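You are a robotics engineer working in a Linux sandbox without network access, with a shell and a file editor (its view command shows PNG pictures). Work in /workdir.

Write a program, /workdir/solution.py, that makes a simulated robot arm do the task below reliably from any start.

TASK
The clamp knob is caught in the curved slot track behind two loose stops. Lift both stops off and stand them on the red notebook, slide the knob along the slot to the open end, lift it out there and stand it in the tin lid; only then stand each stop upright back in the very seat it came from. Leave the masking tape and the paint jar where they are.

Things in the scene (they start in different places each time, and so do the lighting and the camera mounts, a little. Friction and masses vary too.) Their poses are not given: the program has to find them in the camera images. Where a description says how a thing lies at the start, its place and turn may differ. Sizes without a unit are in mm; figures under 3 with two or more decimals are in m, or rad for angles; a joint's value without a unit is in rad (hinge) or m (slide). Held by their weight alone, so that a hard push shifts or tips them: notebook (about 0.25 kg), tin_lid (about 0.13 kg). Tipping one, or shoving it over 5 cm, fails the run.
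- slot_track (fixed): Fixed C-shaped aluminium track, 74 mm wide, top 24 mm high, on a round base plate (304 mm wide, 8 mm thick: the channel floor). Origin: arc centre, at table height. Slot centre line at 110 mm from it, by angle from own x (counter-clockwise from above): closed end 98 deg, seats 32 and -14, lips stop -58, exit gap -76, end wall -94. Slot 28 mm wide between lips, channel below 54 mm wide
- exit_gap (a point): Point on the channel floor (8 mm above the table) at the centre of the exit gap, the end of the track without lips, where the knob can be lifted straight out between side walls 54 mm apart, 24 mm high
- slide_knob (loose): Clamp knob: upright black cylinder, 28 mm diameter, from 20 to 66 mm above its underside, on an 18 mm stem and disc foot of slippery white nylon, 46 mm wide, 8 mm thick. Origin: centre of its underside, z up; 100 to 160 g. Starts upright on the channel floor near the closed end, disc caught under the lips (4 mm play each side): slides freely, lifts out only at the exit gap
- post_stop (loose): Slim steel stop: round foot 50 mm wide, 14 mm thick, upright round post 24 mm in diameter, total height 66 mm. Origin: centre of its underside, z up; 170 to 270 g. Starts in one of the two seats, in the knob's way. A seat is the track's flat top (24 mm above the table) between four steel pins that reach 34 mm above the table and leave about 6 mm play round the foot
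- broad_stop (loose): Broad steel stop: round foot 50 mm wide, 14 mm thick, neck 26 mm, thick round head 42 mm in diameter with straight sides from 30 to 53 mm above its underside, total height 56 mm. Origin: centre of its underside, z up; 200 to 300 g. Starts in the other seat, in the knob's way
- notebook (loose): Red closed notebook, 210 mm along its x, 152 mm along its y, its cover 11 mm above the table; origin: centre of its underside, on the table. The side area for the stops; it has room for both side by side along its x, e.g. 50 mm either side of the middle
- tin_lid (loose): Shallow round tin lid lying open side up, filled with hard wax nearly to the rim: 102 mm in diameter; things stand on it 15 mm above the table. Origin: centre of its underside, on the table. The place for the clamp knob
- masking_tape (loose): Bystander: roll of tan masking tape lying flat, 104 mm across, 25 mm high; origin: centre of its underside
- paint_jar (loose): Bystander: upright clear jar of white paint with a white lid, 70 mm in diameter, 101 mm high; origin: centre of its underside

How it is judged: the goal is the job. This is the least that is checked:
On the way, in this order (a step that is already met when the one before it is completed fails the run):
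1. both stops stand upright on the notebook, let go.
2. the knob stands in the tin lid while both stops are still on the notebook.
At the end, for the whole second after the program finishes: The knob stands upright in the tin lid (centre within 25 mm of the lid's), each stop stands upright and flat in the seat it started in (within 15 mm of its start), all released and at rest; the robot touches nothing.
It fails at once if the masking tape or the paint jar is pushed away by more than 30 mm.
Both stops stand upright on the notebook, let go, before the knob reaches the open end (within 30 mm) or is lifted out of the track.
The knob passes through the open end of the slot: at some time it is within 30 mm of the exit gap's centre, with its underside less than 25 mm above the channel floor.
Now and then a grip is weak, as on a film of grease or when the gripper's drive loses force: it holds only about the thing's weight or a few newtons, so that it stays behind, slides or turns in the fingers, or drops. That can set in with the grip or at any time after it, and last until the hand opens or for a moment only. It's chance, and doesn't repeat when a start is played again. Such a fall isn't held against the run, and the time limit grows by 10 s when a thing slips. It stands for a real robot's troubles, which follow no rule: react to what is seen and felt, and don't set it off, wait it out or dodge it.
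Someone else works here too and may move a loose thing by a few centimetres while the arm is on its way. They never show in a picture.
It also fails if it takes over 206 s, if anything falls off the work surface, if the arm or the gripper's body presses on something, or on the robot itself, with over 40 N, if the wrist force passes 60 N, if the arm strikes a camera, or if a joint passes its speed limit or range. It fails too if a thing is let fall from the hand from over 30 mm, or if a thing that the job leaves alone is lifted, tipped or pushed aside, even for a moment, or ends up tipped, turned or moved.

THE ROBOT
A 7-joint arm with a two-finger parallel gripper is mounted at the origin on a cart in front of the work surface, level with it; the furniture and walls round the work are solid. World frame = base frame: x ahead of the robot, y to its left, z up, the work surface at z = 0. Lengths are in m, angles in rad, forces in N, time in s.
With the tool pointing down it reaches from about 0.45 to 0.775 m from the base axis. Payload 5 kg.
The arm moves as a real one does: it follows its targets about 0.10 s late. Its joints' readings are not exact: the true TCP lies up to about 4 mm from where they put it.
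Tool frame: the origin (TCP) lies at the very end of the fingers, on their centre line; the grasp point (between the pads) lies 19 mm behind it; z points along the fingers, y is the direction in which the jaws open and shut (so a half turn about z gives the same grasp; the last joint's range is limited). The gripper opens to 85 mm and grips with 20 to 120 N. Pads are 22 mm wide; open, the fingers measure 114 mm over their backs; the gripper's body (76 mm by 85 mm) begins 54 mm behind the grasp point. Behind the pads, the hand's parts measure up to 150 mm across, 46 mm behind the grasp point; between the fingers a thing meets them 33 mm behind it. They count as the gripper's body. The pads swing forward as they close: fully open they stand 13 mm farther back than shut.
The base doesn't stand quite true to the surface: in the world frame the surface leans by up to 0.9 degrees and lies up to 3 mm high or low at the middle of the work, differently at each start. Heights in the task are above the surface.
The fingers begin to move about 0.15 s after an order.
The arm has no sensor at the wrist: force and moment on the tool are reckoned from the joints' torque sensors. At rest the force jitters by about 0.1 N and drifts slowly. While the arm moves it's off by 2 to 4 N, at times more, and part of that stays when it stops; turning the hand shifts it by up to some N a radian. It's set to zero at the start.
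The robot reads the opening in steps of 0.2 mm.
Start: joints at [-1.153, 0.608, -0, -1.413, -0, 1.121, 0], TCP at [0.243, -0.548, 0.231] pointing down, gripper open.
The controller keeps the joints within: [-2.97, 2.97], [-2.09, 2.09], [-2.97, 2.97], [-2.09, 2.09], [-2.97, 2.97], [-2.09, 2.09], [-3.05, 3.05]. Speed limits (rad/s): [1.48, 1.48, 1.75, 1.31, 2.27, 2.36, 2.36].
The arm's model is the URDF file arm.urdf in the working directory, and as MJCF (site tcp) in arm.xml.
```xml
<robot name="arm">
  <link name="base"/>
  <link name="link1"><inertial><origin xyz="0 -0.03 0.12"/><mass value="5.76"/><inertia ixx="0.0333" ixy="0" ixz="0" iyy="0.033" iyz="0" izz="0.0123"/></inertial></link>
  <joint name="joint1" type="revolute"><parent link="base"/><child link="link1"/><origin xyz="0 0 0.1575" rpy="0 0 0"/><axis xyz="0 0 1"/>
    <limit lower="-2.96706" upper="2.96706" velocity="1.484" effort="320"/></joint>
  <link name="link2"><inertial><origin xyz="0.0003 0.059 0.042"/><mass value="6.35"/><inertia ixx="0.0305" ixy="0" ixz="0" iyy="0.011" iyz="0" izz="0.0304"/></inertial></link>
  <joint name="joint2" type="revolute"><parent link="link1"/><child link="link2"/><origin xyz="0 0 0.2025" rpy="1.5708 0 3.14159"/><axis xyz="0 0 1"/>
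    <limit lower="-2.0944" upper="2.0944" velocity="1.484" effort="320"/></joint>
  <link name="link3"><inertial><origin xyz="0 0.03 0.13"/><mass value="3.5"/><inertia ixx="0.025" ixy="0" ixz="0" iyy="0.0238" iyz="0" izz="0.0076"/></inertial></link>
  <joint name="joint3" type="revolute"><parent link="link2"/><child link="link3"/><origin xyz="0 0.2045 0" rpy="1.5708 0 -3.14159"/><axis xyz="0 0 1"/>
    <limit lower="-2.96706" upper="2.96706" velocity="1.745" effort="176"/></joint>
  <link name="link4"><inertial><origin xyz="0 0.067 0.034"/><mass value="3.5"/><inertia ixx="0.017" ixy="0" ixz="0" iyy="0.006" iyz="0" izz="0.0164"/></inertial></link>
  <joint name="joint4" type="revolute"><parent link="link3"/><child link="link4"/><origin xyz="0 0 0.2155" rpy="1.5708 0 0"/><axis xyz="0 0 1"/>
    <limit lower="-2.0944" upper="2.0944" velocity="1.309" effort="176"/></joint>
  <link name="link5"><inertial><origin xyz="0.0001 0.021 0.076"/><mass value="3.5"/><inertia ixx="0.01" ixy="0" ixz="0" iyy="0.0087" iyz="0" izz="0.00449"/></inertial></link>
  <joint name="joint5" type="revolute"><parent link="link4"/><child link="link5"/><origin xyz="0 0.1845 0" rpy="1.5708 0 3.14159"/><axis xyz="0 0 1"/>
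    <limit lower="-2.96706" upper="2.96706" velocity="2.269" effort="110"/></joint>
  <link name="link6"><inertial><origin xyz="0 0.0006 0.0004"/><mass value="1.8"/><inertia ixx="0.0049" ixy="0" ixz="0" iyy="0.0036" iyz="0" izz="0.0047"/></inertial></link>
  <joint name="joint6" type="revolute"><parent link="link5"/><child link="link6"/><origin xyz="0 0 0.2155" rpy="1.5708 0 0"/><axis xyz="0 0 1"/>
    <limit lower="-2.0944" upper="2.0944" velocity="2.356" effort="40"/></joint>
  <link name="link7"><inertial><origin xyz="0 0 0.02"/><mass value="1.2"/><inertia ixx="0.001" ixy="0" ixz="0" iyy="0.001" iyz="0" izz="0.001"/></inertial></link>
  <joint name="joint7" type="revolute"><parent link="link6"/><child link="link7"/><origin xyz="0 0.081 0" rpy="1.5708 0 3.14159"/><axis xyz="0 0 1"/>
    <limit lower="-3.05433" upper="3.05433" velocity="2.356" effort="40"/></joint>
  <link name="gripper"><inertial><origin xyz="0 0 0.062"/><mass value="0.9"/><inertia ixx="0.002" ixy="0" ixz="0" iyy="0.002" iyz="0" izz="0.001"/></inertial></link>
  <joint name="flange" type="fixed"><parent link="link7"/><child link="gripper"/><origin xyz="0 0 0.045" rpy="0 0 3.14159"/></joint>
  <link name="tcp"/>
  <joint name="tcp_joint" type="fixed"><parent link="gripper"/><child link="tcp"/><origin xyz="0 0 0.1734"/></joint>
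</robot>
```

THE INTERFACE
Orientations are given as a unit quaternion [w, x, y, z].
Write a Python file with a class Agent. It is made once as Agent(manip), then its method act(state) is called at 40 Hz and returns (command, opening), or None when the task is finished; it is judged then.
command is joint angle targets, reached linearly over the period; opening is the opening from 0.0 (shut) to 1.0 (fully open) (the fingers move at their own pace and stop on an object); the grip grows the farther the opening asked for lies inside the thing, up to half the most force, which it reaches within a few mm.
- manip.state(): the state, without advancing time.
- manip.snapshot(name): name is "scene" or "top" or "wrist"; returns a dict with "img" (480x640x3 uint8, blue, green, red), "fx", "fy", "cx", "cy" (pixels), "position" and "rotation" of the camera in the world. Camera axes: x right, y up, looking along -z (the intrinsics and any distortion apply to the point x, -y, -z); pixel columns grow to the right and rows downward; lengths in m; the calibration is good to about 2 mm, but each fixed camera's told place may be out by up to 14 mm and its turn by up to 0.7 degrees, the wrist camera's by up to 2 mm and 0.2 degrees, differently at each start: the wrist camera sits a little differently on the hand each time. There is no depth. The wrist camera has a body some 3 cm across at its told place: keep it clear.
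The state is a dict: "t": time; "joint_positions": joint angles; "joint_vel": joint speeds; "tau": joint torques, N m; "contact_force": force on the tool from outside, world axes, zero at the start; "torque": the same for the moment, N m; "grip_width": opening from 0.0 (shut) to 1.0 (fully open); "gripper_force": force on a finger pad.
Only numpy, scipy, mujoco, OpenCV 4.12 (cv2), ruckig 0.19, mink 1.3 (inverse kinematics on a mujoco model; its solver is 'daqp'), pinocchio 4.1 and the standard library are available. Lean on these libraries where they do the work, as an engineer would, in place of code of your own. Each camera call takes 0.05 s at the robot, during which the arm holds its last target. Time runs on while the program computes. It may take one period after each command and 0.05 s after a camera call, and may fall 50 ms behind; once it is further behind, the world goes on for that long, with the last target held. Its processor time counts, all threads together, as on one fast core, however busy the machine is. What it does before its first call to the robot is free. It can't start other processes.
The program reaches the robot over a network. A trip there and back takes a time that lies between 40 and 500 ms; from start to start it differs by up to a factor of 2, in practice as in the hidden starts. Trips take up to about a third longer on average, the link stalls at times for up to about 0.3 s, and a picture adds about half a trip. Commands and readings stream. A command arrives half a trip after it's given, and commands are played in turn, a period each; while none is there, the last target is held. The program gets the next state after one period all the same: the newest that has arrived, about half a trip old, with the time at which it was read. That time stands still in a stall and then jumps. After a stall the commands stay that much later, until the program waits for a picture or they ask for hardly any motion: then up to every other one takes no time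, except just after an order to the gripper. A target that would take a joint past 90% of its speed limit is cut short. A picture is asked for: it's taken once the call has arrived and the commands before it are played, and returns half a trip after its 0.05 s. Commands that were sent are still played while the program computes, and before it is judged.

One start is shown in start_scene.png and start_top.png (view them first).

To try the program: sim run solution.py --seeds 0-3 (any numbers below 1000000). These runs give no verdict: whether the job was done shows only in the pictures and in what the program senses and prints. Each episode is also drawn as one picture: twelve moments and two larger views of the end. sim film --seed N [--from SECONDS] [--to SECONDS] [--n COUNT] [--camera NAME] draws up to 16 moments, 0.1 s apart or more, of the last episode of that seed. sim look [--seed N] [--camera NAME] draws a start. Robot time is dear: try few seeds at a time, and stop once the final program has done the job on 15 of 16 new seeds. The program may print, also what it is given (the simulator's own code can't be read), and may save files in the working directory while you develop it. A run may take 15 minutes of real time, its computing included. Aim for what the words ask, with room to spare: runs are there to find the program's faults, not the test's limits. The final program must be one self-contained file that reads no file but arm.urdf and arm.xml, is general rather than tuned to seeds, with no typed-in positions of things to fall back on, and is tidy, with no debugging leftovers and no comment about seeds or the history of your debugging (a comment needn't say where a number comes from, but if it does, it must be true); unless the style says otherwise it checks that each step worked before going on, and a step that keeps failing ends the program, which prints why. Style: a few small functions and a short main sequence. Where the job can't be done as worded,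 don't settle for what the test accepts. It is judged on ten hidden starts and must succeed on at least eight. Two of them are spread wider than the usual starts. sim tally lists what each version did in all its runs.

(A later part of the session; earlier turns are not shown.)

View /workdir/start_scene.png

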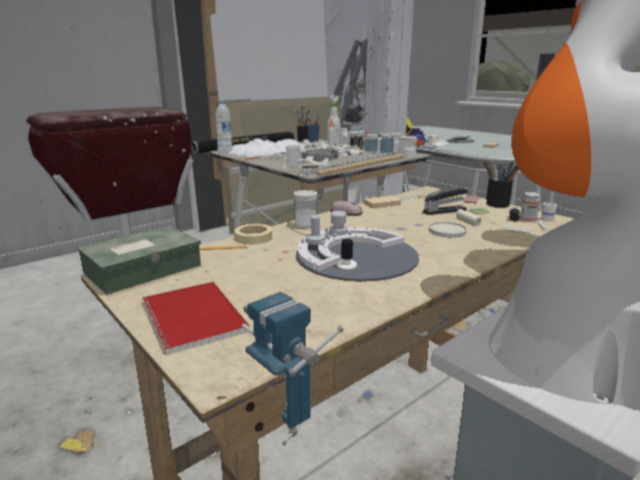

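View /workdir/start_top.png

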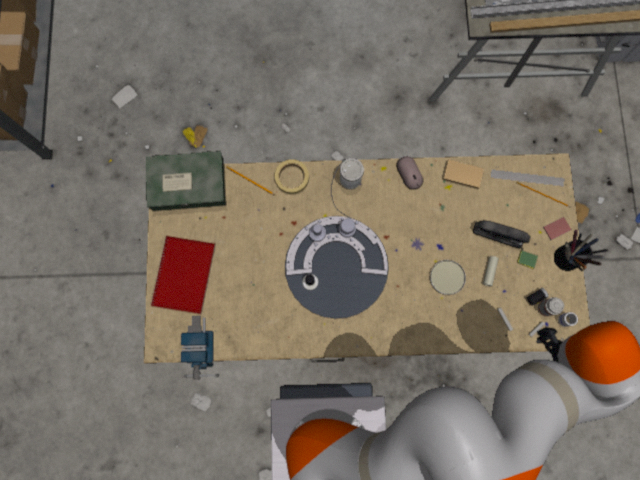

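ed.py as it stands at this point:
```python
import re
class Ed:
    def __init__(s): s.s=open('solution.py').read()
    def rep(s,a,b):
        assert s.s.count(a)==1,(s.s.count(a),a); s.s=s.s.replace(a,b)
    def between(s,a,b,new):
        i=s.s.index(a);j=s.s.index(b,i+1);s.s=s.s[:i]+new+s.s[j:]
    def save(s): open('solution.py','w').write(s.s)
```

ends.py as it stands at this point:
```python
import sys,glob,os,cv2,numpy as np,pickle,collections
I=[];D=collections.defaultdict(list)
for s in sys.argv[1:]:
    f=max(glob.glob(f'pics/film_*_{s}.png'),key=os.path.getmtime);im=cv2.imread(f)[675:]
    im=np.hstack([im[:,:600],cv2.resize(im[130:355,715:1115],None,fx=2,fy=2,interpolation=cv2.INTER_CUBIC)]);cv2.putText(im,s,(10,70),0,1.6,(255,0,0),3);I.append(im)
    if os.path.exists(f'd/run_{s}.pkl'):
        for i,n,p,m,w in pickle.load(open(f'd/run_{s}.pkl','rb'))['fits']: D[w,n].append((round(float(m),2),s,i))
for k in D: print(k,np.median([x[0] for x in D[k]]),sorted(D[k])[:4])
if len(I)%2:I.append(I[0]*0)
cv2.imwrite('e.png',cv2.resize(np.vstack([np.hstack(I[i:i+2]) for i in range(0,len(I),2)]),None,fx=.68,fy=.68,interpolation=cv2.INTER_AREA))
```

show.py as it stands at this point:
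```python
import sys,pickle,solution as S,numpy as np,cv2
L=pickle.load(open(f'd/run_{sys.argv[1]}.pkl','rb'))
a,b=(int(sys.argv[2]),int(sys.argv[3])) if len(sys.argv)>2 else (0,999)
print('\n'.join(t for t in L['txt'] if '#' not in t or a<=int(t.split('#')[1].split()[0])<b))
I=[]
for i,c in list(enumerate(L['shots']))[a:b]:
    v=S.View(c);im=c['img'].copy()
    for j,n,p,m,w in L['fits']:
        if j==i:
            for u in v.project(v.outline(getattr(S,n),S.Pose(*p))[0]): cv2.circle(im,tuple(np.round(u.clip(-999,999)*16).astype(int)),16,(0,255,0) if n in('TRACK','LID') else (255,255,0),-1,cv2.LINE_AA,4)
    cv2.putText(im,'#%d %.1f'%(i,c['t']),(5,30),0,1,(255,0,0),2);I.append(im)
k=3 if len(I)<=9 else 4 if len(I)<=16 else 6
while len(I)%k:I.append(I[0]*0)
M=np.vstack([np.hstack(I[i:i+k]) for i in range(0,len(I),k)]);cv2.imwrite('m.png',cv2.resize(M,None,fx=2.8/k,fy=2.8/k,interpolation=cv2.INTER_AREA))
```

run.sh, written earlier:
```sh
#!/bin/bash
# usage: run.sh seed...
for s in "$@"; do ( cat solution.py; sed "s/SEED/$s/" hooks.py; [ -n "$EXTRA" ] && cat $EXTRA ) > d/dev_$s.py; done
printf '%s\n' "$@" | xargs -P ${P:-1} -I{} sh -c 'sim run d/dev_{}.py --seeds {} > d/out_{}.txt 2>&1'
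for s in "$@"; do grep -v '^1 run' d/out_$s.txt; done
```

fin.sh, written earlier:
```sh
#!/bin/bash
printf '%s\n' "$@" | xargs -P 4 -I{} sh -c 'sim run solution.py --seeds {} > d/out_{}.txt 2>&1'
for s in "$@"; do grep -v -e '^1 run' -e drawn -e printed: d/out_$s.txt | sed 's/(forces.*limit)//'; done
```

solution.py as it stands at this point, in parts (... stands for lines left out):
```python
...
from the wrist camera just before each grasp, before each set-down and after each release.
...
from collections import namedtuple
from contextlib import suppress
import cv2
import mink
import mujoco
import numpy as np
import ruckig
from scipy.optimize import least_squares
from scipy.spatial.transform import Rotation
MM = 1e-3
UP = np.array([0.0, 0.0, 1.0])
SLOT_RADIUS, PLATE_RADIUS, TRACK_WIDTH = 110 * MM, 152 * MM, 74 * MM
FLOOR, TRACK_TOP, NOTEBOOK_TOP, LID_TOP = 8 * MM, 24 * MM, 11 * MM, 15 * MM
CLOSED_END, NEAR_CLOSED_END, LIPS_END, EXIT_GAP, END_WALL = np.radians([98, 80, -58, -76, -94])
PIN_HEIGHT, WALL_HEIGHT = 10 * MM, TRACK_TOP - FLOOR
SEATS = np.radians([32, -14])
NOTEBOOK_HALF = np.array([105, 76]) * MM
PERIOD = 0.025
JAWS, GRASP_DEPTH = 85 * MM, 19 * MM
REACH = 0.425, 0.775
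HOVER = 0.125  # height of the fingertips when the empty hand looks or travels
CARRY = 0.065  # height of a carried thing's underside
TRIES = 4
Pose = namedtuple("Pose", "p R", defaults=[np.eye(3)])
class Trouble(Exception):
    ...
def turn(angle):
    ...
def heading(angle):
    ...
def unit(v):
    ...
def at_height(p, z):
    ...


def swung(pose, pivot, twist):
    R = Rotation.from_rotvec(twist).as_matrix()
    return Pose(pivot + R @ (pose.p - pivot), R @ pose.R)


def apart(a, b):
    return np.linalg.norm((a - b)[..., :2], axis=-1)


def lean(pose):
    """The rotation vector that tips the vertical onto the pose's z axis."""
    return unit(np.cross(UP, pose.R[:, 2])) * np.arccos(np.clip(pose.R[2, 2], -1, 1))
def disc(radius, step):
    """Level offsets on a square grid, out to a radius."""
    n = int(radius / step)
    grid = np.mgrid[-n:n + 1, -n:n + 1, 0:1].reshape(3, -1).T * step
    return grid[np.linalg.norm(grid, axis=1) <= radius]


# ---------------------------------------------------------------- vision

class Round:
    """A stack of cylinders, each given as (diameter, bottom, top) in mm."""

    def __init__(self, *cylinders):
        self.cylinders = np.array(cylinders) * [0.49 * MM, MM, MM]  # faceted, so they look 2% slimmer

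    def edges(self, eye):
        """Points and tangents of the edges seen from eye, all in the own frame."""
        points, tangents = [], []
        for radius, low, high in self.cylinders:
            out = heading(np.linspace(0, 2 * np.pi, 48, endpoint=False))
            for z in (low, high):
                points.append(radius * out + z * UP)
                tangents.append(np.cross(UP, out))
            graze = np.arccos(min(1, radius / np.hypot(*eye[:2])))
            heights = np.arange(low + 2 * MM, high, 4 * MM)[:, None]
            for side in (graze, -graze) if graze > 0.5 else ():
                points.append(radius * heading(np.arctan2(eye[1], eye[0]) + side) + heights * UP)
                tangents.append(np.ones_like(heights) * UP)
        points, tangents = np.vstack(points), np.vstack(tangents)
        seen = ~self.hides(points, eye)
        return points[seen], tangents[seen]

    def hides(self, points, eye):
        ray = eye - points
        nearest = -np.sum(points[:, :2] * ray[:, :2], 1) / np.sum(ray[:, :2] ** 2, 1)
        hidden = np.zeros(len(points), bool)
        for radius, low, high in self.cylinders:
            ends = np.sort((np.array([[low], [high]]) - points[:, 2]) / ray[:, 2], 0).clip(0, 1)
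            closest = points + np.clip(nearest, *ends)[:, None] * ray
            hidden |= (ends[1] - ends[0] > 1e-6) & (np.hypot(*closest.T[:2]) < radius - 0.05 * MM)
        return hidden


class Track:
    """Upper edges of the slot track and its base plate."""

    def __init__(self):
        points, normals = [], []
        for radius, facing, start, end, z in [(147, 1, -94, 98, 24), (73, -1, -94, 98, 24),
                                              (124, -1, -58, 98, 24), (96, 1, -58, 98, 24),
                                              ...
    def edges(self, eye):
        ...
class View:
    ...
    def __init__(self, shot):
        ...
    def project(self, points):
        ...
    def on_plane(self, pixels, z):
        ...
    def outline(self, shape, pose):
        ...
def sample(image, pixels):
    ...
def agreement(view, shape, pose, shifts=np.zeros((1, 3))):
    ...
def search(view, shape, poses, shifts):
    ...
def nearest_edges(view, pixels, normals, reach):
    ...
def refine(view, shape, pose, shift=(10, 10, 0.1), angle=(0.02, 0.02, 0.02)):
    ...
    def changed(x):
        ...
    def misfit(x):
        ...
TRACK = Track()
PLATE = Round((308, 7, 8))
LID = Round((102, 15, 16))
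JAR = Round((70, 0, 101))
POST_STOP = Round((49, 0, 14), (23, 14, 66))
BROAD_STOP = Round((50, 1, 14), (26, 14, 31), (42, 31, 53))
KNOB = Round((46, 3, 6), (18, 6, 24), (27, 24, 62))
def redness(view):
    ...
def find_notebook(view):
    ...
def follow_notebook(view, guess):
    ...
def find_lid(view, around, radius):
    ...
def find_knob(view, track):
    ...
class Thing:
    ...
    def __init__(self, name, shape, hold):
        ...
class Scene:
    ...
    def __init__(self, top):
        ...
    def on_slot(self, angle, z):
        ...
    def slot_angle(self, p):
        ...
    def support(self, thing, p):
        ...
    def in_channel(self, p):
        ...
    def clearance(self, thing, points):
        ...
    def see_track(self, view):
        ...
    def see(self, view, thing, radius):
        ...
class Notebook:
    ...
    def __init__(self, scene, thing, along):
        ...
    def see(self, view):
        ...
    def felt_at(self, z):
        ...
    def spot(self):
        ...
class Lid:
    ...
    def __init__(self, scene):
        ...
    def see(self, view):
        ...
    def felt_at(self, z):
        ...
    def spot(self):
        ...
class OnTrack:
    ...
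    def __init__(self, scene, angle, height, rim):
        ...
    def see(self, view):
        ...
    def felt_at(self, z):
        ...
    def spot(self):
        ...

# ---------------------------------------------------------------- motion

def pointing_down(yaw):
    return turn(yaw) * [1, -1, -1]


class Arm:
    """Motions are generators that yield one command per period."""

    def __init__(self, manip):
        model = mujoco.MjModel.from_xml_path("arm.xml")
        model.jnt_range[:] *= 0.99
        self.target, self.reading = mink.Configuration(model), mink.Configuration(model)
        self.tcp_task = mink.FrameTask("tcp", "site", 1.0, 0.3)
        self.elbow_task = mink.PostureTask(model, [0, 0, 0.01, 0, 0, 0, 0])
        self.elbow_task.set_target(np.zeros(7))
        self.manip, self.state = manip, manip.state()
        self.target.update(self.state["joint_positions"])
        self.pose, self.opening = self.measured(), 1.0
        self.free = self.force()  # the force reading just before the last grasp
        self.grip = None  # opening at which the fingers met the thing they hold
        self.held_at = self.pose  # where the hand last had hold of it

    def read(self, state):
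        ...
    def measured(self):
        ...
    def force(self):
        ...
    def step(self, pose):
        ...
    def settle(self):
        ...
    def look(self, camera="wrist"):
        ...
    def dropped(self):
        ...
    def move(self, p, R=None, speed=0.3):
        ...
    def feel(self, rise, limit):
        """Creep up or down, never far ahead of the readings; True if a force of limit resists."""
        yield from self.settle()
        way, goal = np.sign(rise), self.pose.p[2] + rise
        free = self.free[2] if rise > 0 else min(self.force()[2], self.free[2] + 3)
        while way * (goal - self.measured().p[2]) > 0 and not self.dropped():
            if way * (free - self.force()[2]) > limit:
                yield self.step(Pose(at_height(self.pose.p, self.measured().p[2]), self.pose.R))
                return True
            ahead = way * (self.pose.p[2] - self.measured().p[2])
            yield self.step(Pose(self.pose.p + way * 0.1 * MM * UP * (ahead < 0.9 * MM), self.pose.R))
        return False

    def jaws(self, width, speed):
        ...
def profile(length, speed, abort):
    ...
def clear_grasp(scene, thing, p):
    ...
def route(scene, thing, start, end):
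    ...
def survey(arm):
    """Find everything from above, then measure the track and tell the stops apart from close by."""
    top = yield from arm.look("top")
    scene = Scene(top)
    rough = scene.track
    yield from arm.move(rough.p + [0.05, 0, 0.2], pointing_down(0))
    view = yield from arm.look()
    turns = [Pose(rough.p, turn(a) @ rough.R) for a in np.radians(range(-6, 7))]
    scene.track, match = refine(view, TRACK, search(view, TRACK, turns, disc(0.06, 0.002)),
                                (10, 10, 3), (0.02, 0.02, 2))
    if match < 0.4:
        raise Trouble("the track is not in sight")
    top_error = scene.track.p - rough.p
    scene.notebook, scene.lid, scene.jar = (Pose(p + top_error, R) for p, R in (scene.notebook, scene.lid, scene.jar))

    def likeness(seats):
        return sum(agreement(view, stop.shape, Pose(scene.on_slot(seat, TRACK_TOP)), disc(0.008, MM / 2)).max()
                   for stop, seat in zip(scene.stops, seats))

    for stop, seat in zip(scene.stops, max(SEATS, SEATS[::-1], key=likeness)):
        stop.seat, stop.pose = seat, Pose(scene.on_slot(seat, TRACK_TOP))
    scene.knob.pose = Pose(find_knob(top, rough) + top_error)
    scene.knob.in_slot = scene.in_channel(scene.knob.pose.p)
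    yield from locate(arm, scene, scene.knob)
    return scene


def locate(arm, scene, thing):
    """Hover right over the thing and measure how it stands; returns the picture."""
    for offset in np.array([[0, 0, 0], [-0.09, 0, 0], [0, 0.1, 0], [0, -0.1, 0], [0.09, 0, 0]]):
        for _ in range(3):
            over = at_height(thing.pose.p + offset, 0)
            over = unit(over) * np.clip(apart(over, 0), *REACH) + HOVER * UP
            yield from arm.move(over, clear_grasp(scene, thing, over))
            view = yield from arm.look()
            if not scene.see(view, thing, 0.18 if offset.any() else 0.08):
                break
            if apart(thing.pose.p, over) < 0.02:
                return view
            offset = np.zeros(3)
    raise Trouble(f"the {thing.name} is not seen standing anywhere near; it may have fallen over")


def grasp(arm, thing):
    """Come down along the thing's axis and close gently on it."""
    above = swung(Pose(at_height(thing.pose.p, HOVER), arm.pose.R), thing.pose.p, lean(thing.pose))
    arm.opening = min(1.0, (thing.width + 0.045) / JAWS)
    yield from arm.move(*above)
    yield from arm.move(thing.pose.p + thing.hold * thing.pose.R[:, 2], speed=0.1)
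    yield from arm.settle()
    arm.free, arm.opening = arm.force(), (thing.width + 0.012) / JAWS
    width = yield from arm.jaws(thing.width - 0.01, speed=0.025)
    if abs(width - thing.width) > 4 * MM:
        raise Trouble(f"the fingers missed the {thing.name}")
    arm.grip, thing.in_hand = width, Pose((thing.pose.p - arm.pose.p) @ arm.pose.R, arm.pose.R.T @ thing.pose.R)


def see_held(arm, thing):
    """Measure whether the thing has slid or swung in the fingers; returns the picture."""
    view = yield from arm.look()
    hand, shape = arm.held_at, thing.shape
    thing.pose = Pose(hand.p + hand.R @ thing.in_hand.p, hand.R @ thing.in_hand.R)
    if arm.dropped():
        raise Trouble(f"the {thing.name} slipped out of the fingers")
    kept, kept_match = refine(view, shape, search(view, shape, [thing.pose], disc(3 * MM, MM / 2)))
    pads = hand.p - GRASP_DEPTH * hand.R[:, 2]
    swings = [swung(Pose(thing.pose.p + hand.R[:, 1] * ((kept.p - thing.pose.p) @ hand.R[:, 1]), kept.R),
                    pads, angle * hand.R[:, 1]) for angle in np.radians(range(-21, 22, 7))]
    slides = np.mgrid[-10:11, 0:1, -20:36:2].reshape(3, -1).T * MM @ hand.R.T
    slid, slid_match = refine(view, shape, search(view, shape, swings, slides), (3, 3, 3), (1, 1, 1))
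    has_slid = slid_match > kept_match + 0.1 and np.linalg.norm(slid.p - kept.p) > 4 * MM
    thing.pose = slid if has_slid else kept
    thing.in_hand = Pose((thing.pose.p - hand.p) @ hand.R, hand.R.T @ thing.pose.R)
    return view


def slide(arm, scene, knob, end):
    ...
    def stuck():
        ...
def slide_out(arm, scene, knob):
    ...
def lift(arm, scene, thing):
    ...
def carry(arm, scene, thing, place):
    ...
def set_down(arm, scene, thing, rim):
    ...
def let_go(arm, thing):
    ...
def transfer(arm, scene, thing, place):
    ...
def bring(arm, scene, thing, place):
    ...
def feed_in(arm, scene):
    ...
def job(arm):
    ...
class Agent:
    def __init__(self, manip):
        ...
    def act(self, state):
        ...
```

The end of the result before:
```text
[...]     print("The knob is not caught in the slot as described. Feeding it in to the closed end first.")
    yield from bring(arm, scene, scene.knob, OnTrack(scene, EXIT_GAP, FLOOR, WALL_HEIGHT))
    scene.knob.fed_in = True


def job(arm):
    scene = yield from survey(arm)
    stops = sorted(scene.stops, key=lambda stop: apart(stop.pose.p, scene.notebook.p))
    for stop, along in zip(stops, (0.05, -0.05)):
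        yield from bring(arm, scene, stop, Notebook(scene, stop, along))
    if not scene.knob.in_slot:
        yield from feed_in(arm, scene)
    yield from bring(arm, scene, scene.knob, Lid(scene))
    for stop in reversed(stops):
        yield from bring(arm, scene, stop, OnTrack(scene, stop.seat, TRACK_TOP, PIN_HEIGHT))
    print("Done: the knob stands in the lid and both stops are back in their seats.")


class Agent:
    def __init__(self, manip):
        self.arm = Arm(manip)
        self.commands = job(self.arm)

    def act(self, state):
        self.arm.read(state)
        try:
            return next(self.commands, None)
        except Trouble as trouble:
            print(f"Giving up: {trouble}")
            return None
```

```bash
cd /workdir; python3 - <<'E'
from ed import Ed
e=Ed()
e.rep("*= 0.99\n","*= 0.995\n")
e.rep('"site", 1.0, 0.3)','"site", 1.0, 0.05)  # at the end of its reach the hand tilts')
e.rep("self.free[2] + 3)","self.free[2] + 8)")
e.rep("    scene.knob.in_slot = scene.in_channel(scene.knob.pose.p)\n","    scene.knob.in_slot = True  # until the close look shows otherwise\n")
e.rep("""            over = at_height(thing.pose.p + offset, 0)
            over = unit(over) * np.clip(apart(over, 0), *REACH) + HOVER * UP
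""","            over = hover_over(thing.pose.p + offset)\n")
e.rep("apart(thing.pose.p, over) < 0.02","apart(hover_over(thing.pose.p), over) < 0.02")
e.rep("class Arm:",'''def hover_over(p):
    return unit(at_height(p, 0)) * np.clip(apart(p, 0), *REACH) + HOVER * UP


class Arm:''')
e.rep("    arm.grip, thing.in_hand = width, Pose((thing.pose.p - arm.pose.p) @ arm.pose.R, arm.pose.R.T @ thing.pose.R)","    arm.grip, thing.in_hand = width, relative(thing.pose, arm.measured())")
e.rep("Pose((thing.pose.p - hand.p) @ hand.R, hand.R.T @ thing.pose.R)","relative(thing.pose, hand)")
e.rep("def apart(a, b):\n",'''def relative(pose, frame):
    return Pose((pose.p - frame.p) @ frame.R, frame.R.T @ pose.R)


def apart(a, b):
    """Level distance."""
''')
e.rep('"""Upper edges of the slot track and its base plate."""','"""Upper edges of the slot track and its base plate: arcs, then straight ends, in mm and deg."""')
e.save()
E
P=2 ./run.sh 124 109; python3 ends.py 124 109; for s in 124 109; do python3 show.py $s | grep -e feel -e 'see KNOB'; done
```

View /workdir/e.png

```text
seed 124: ran (145.78 s, 4.18 s of it while the program computed)
  peaks (forces smoothed over 0.04 s; joint_speed as a share of its limit): {'wrist_N': 25.84, 'joint_speed': 0.59}
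  printed:
    The knob is not caught in the slot as described. Feeding it in to the closed end first.
    Done: the knob stands in the lid and both stops are back in their seats.
seed 124 drawn, picture: /workdir/pics/film_35_124.png
seed 109: ran (121.83 s, 3.56 s of it while the program computed)
  peaks (forces smoothed over 0.04 s; joint_speed as a share of its limit): {'wrist_N': 27.54, 'joint_speed': 0.45}
  printed:
    Done: the knob stands in the lid and both stops are back in their seats.
seed 109 drawn, picture: /workdir/pics/film_34_109.png
('survey', 'TRACK') 0.7849999999999999 [(0.72, '124', 1), (0.85, '109', 1)]
('see', 'KNOB') 0.85 [(0.65, '109', 2), (0.65, '109', 15), (0.81, '109', 22), (0.84, '124', 30)]
('see', 'BROAD_STOP') 0.86 [(0.79, '109', 28), (0.82, '124', 42), (0.83, '109', 9), (0.83, '124', 3)]
('see_held', 'BROAD_STOP') 0.775 [(0.7, '109', 10), (0.73, '109', 25), (0.73, '109', 26), (0.74, '109', 10)]
('see', 'POST_STOP') 0.85 [(0.75, '124', 9), (0.76, '124', 36), (0.8, '109', 34), (0.83, '109', 3)]
('see_held', 'POST_STOP') 0.64 [(0.6, '109', 4), (0.6, '109', 33), (0.6, '124', 10), (0.61, '109', 4)]
('see_held', 'KNOB') 0.61 [(0.45, '124', 23), (0.48, '124', 24), (0.49, '109', 16), (0.5, '109', 16)]
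('see_track', 'TRACK') 0.31 [(0.19, '109', 16), (0.21, '124', 23), (0.21, '124', 24), (0.24, '124', 39)]
('see', 'LID') 0.75 [(0.66, '109', 19), (0.7, '124', 27), (0.8, '109', 22), (0.89, '124', 30)]
6.3 #2 see KNOB [443.5 -20.6   7.9] tilt 0.0 m 0.86 hand [  3.7   1.3 117.2]
21.8 feel (np.float64(-0.027404577778182164),) True moved -14.4
41.1 feel (np.float64(-0.027896666473259106),) True moved -13.3
46.3 #15 see KNOB [443.4 -20.6   7.7] tilt 0.0 m 0.87 hand [ -0.1  -0.1 117.3]
60.9 feel (np.float64(-0.04020075286729646),) True moved -18.2
63.6 #20 see KNOB [ 508.5 -167.6    5.9] tilt 0.0 m 0.87 hand [ -0.2   0.5 119.1]
64.3 #21 see KNOB [ 508.6 -167.6    6. ] tilt 0.0 m 0.90 hand [ -0.1   0.2 119. ]
92.5 feel (0.008,) False moved 8.9
102.6 feel (np.float64(-0.027991893143650432),) True moved -10.3
105.4 #30 see KNOB [433.6 234.5  16.7] tilt 0.0 m 0.84 hand [  0.3   0.3 108.2]
122.7 feel (np.float64(-0.02820145267350342),) True moved -12.8
141.4 feel (np.float64(-0.02820116488969119),) True moved -14.1
6.7 #2 see KNOB [495.8 147.9   9.2] tilt 0.0 m 0.65 hand [  5.4   0.9 115.9]
24.3 feel (np.float64(-0.027508429990185553),) True moved -14.2
46.8 feel (np.float64(-0.02722506257405377),) True moved -16.1
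51.8 #15 see KNOB [495.9 147.8   9.1] tilt 0.0 m 0.65 hand [  0.1   0.2 115.8]
70.1 feel (0.008,) False moved 8.9
78.7 feel (np.float64(-0.027517064828390978),) True moved -7.6
81.5 #22 see KNOB [ 492.3 -231.5   22.2] tilt 0.0 m 0.81 hand [ -0.   -0.2 102.8]
98.6 feel (np.float64(-0.028198595421799894),) True moved -10.8
117.2 feel (np.float64(-0.028201511023223876),) True moved -11.6
```

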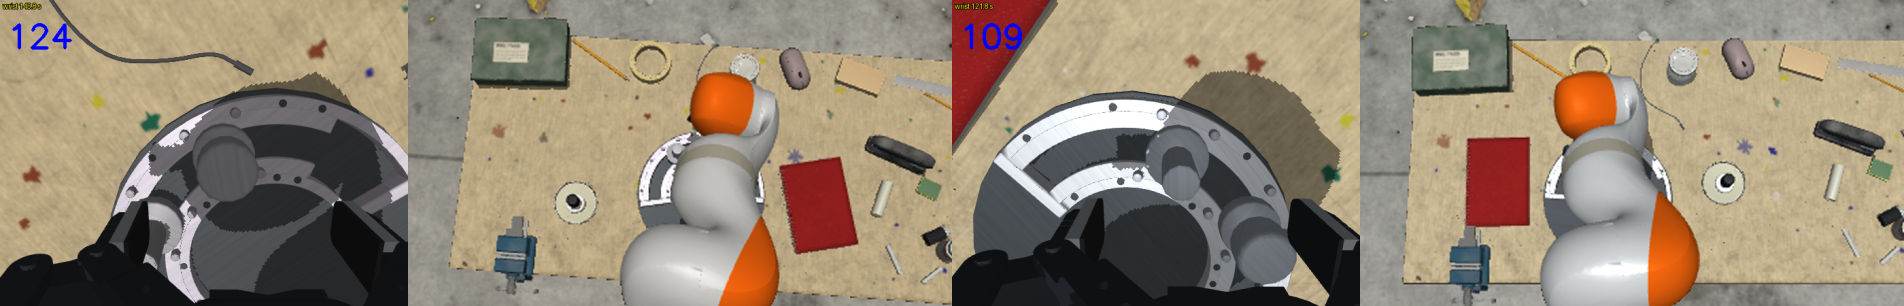

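```bash
cd /workdir; md5sum solution.py; ./fin.sh $(seq 1000 1007); python3 ends.py $(seq 1000 1007)
```

View /workdir/e.png

```text
c03172c9984552b85dac4c26080a6727  solution.py
seed 1000: ran (126.63 s, 3.53 s of it while the program computed)
  peaks : {'wrist_N': 21.26, 'joint_speed': 0.46}; upsets: ['notebook was moved 30 mm at 6.5 s']
    Done: the knob stands in the lid and both stops are back in their seats.
seed 1001: ran (140.1 s, 4.22 s of it while the program computed)
  peaks : {'wrist_N': 18.83, 'joint_speed': 0.58}; upsets: ['notebook was moved 31 mm at 13.6 s']
    The knob is not caught in the slot as described. Feeding it in to the closed end first.
    Done: the knob stands in the lid and both stops are back in their seats.
seed 1002: ran (116.97 s, 3.45 s of it while the program computed)
  peaks : {'wrist_N': 26.24, 'joint_speed': 0.45}
    Done: the knob stands in the lid and both stops are back in their seats.
seed 1003: ran (112.46 s, 3.56 s of it while the program computed)
  peaks : {'wrist_N': 26.52, 'joint_speed': 0.43}; upsets: ['notebook was moved 34 mm at 5.6 s']
    Done: the knob stands in the lid and both stops are back in their seats.
seed 1004: ran (124.2 s, 4.33 s of it while the program computed)
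  peaks : {'wrist_N': 22.49, 'joint_speed': 0.42}; upsets: ['notebook was moved 32 mm at 16.1 s']
    Done: the knob stands in the lid and both stops are back in their seats.
seed 1005: ran (113.75 s, 4.24 s of it while the program computed)
  peaks : {'wrist_N': 26.91, 'joint_speed': 0.58}
    Done: the knob stands in the lid and both stops are back in their seats.
seed 1006: ran (111.9 s, 4.41 s of it while the program computed)
  peaks : {'wrist_N': 20.32, 'joint_speed': 0.44}; upsets: ['notebook was moved 27 mm at 15.6 s']
    Done: the knob stands in the lid and both stops are back in their seats.
seed 1007: ran (137.74 s, 4.78 s of it while the program computed)
  peaks : {'wrist_N': 20.96, 'joint_speed': 0.45}; upsets: ['notebook was moved 19 mm at 12.8 s']
    The knob is not caught in the slot as described. Feeding it in to the closed end first.
    Done: the knob stands in the lid and both stops are back in their seats.
```

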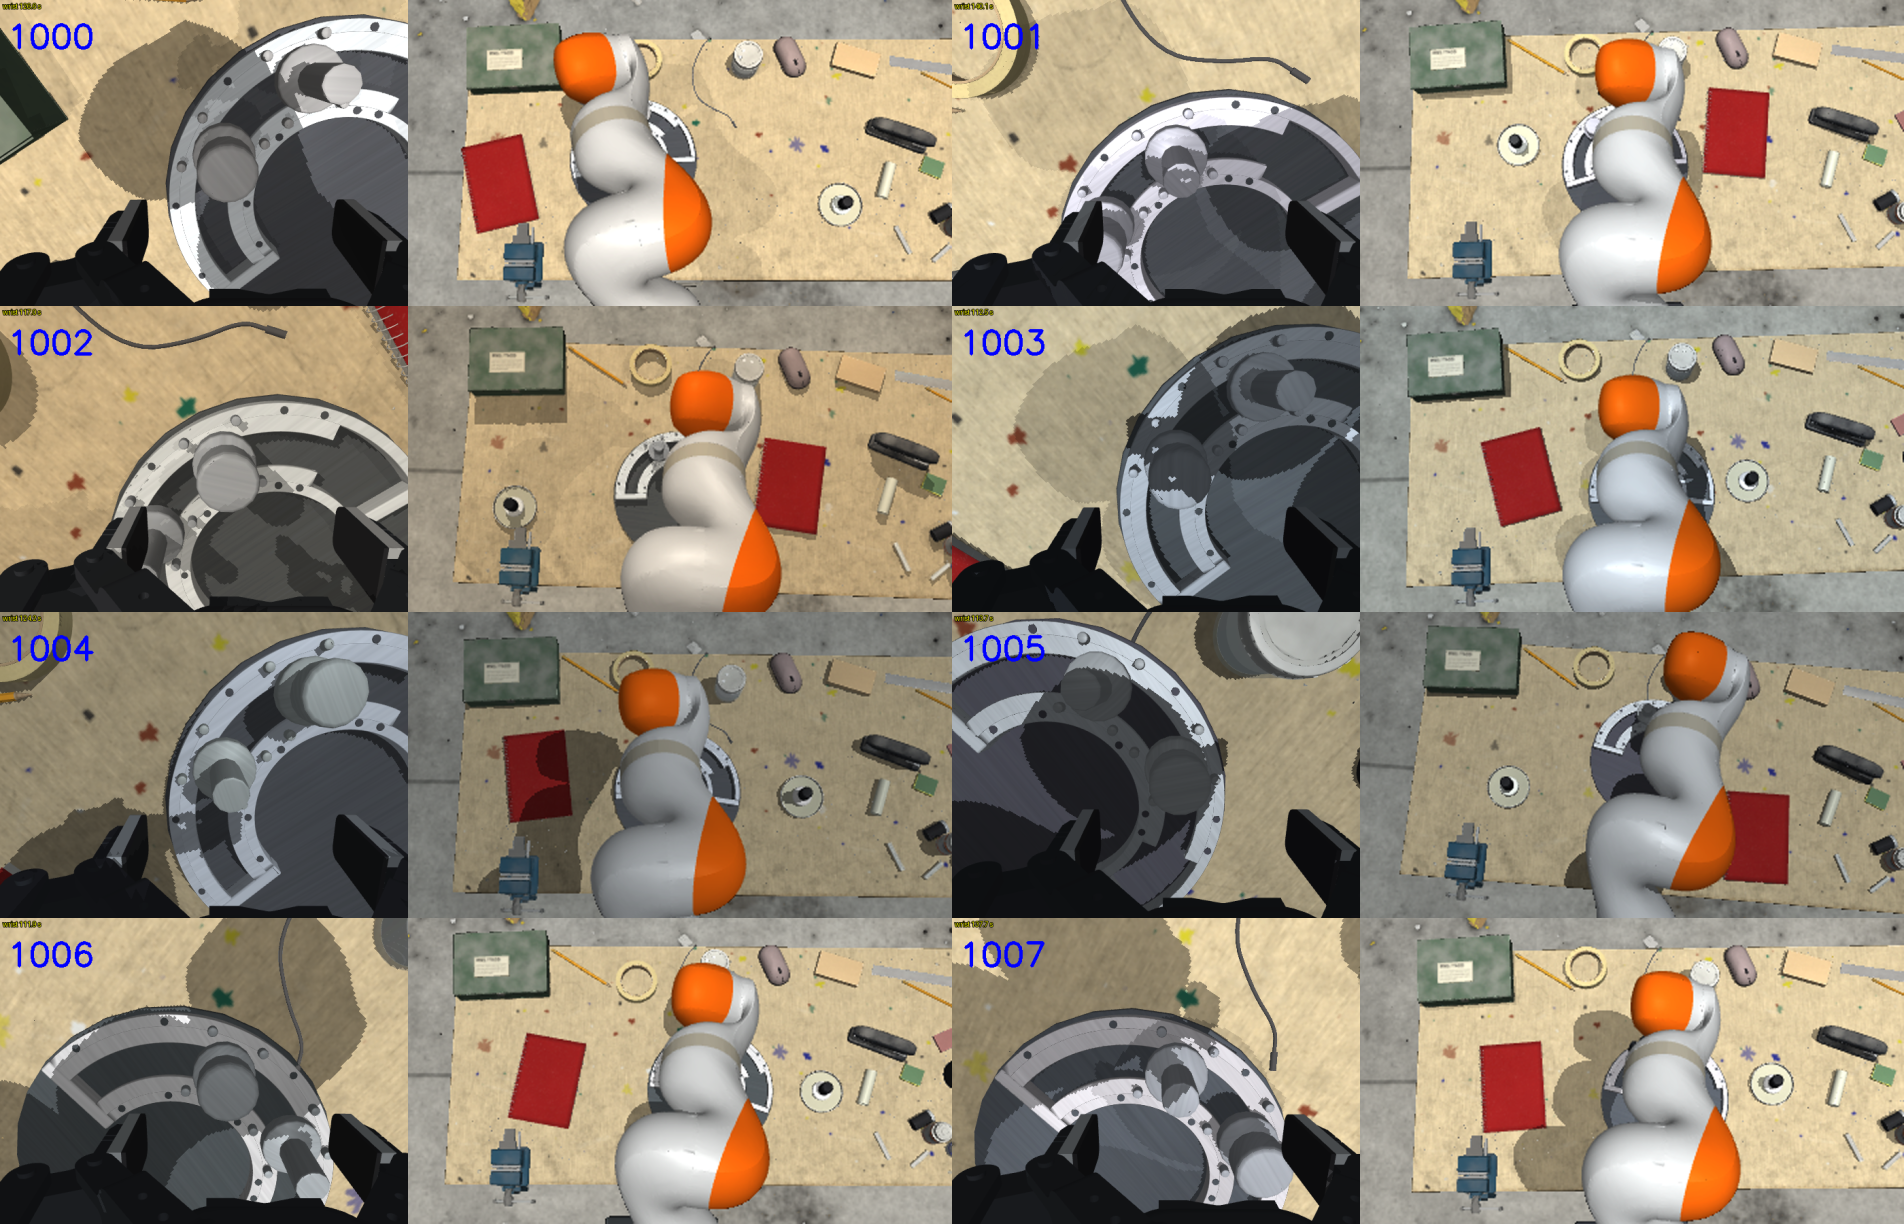

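```bash
cd /workdir; md5sum solution.py; ./fin.sh $(seq 1008 1015); python3 ends.py $(seq 1008 1015)
```

View /workdir/e.png

```text
c03172c9984552b85dac4c26080a6727  solution.py
seed 1008: ran (114.08 s, 4.49 s of it while the program computed)
  peaks : {'wrist_N': 22.06, 'joint_speed': 0.42}; upsets: ['notebook was moved 19 mm at 14.9 s']
    Done: the knob stands in the lid and both stops are back in their seats.
seed 1009: ran (117.58 s, 3.98 s of it while the program computed)
  peaks : {'wrist_N': 22.81, 'joint_speed': 0.68}; upsets: ['notebook was moved 32 mm at 14.3 s']
    Done: the knob stands in the lid and both stops are back in their seats.
seed 1010: ran (113.57 s, 3.48 s of it while the program computed)
  peaks : {'wrist_N': 21.67, 'joint_speed': 0.62}
    Done: the knob stands in the lid and both stops are back in their seats.
seed 1011: ran (116.83 s, 3.74 s of it while the program computed)
  peaks : {'wrist_N': 25.47, 'joint_speed': 0.43}; upsets: ['notebook was moved 32 mm at 15.6 s']
    Done: the knob stands in the lid and both stops are back in their seats.
seed 1012: ran (147.17 s, 4.2 s of it while the program computed)
  peaks : {'wrist_N': 24.14, 'joint_speed': 0.53}
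    The knob is not caught in the slot as described. Feeding it in to the closed end first.
    Done: the knob stands in the lid and both stops are back in their seats.
seed 1013: ran (123.96 s, 4.22 s of it while the program computed)
  peaks : {'wrist_N': 29.11, 'joint_speed': 0.5}; upsets: ['notebook was moved 30 mm at 2.8 s']
    Done: the knob stands in the lid and both stops are back in their seats.
seed 1014: ran (115.81 s, 4.03 s of it while the program computed)
  peaks : {'wrist_N': 24.74, 'joint_speed': 0.63}
    Done: the knob stands in the lid and both stops are back in their seats.
seed 1015: ran (121.01 s, 5.45 s of it while the program computed)
  peaks : {'wrist_N': 30.05, 'joint_speed': 0.51}; upsets: ['notebook was moved 29 mm at 15.1 s']
    Done: the knob stands in the lid and both stops are back in their seats.
```

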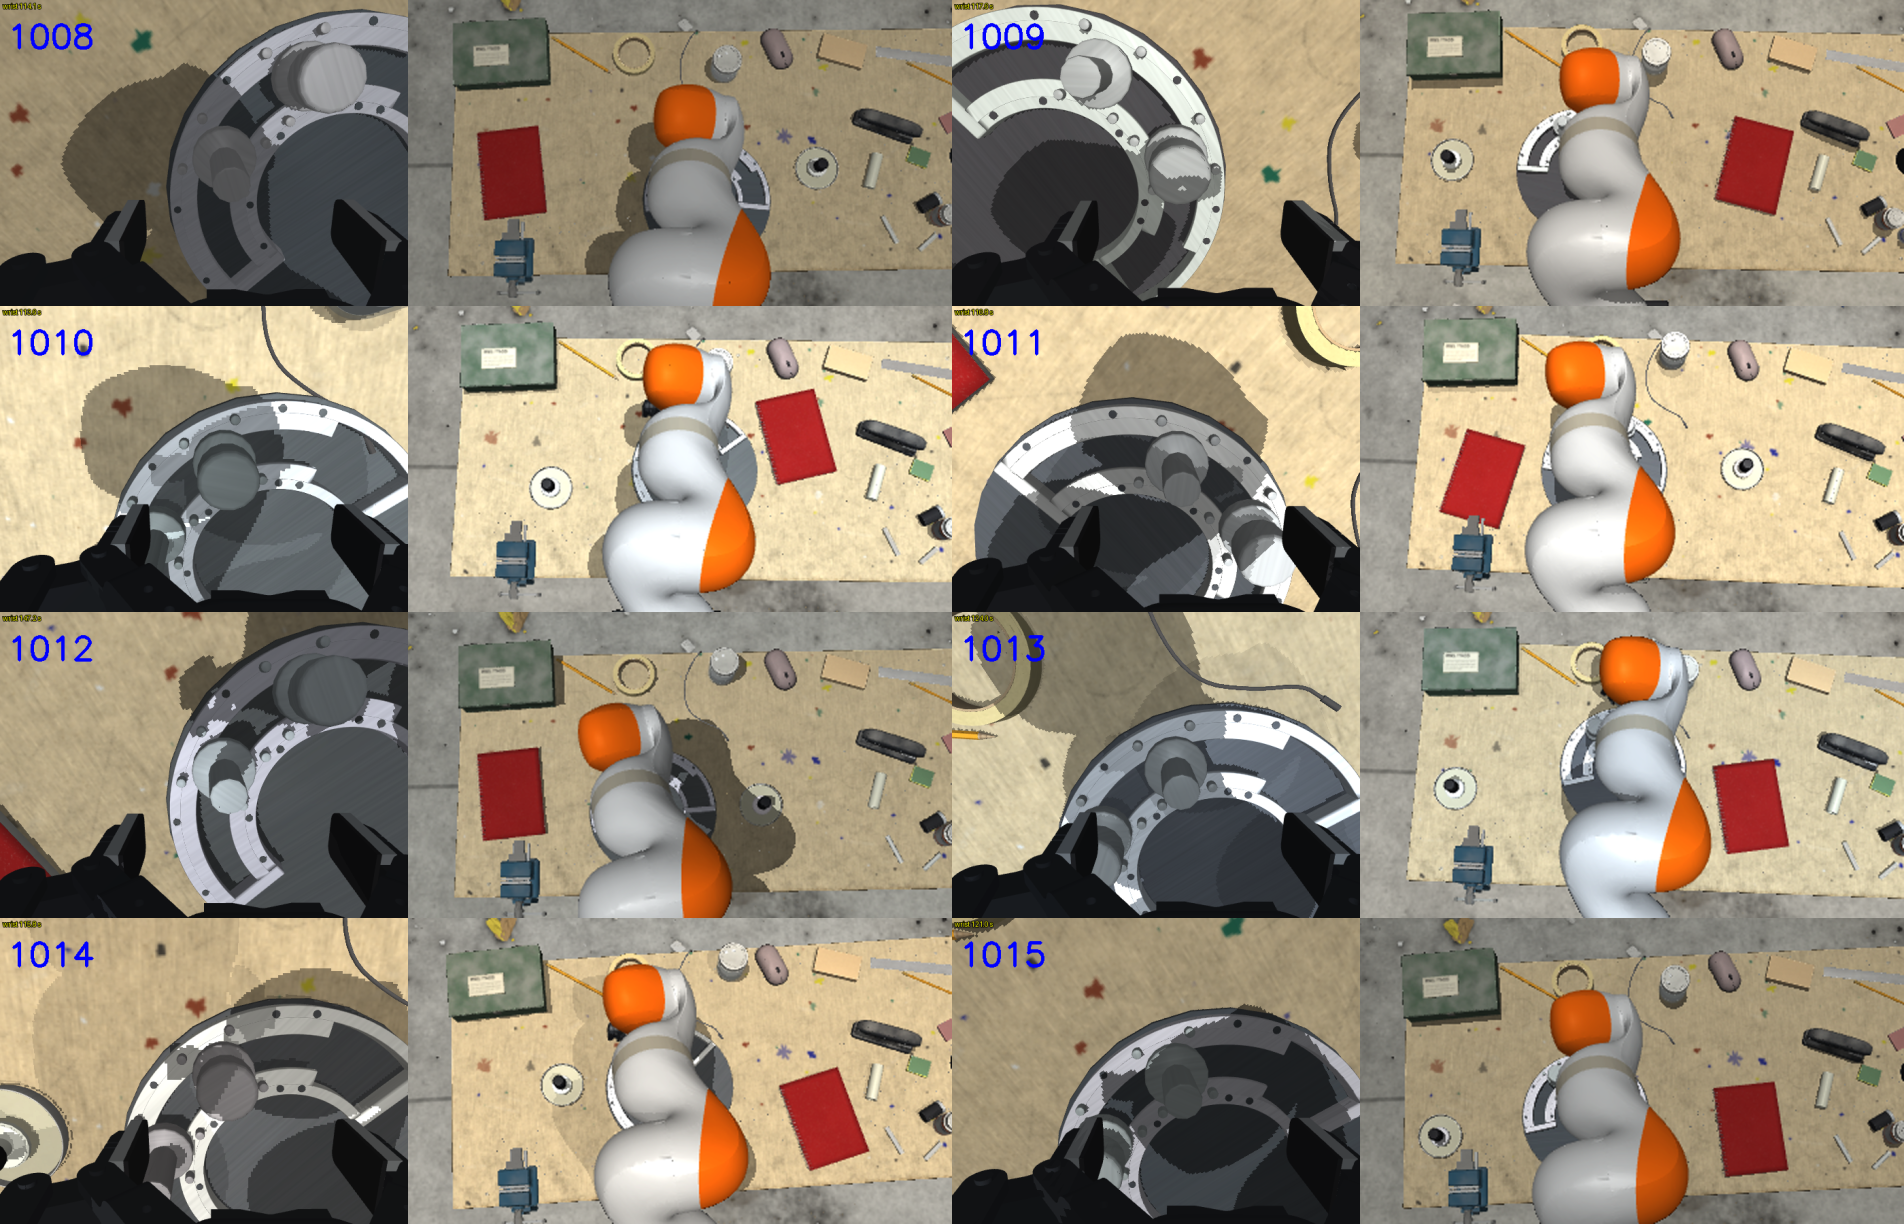

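```bash
cd /workdir; sim film --seed 1012 --from 0 --to 147 --n 16 --camera wrist | sed 's/.*picture: //' | xargs -I{} cp {} e.png; sim tally | tail -8 | cut -c1-300; md5sum solution.py
```

View /workdir/e.png

```text
version 20, d/dev_21.py: 1 runs, on seeds 21; peak wrist force 27 N, highest fall 2 mm, largest shift of a thing to be left alone 221 mm
version 21, solution.py: 8 runs, on seeds 200-207; peak wrist force 32 N, highest fall 0 mm, largest shift of a thing to be left alone 2 mm
version 22, d/dev_203.py: 1 runs, on seeds 203; peak wrist force 30 N, highest fall 0 mm, largest shift of a thing to be left alone 506 mm
version 23, d/dev_25.py: 1 runs, on seeds 25; peak wrist force 10 N, highest fall 36 mm, largest shift of a thing to be left alone 222 mm
version 24, d/dev_24.py: 1 runs, on seeds 24; peak wrist force 24 N, highest fall 12 mm, largest shift of a thing to be left alone 0 mm
version 25, d/dev_109.py: 1 runs, on seeds 109; peak wrist force 28 N, highest fall 0 mm, largest shift of a thing to be left alone 3 mm
version 26, d/dev_124.py: 1 runs, on seeds 124; peak wrist force 26 N, highest fall 0 mm, largest shift of a thing to be left alone 2 mm
version 27, solution.py as it stands: 16 runs, on seeds 1000-1015; peak wrist force 30 N, highest fall 0 mm, largest shift of a thing to be left alone 4 mm
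c03172c9984552b85dac4c26080a6727  solution.py
```

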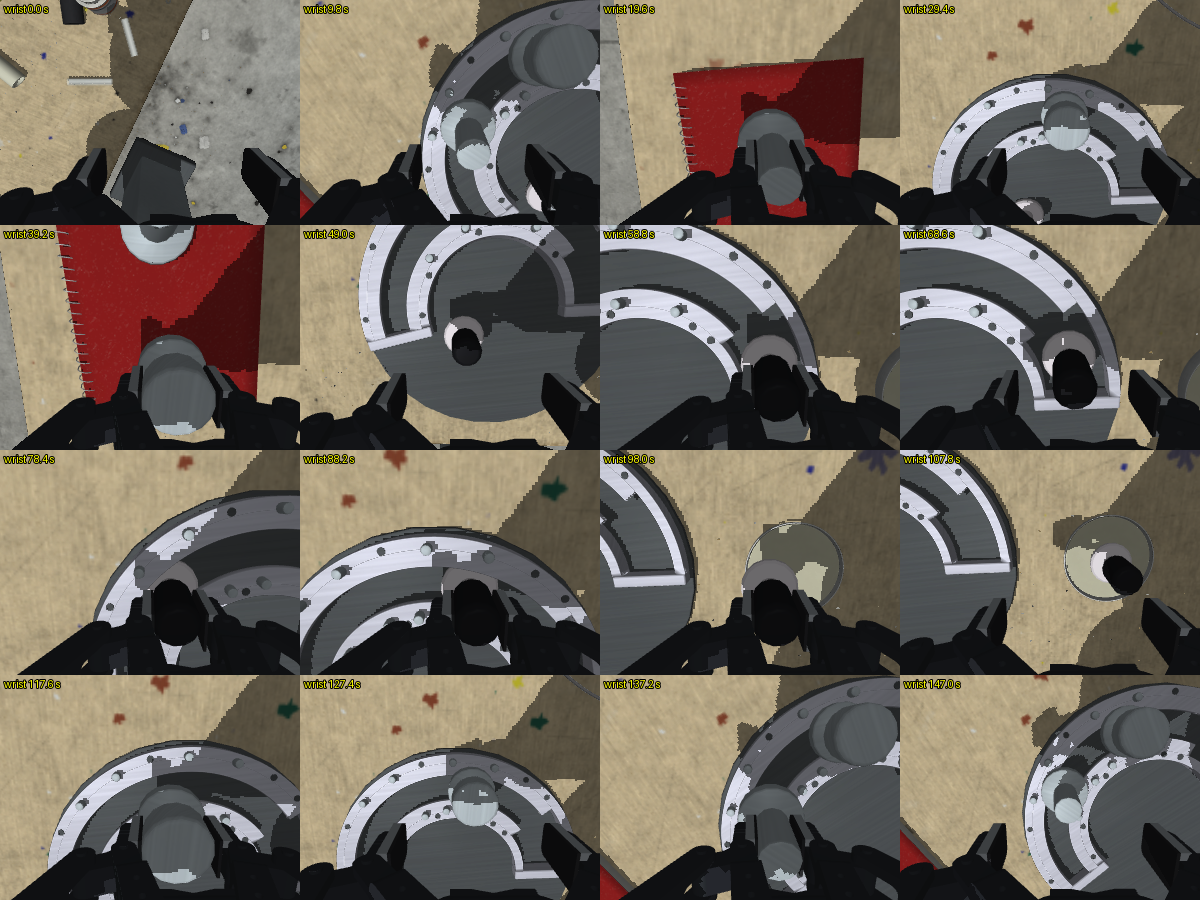

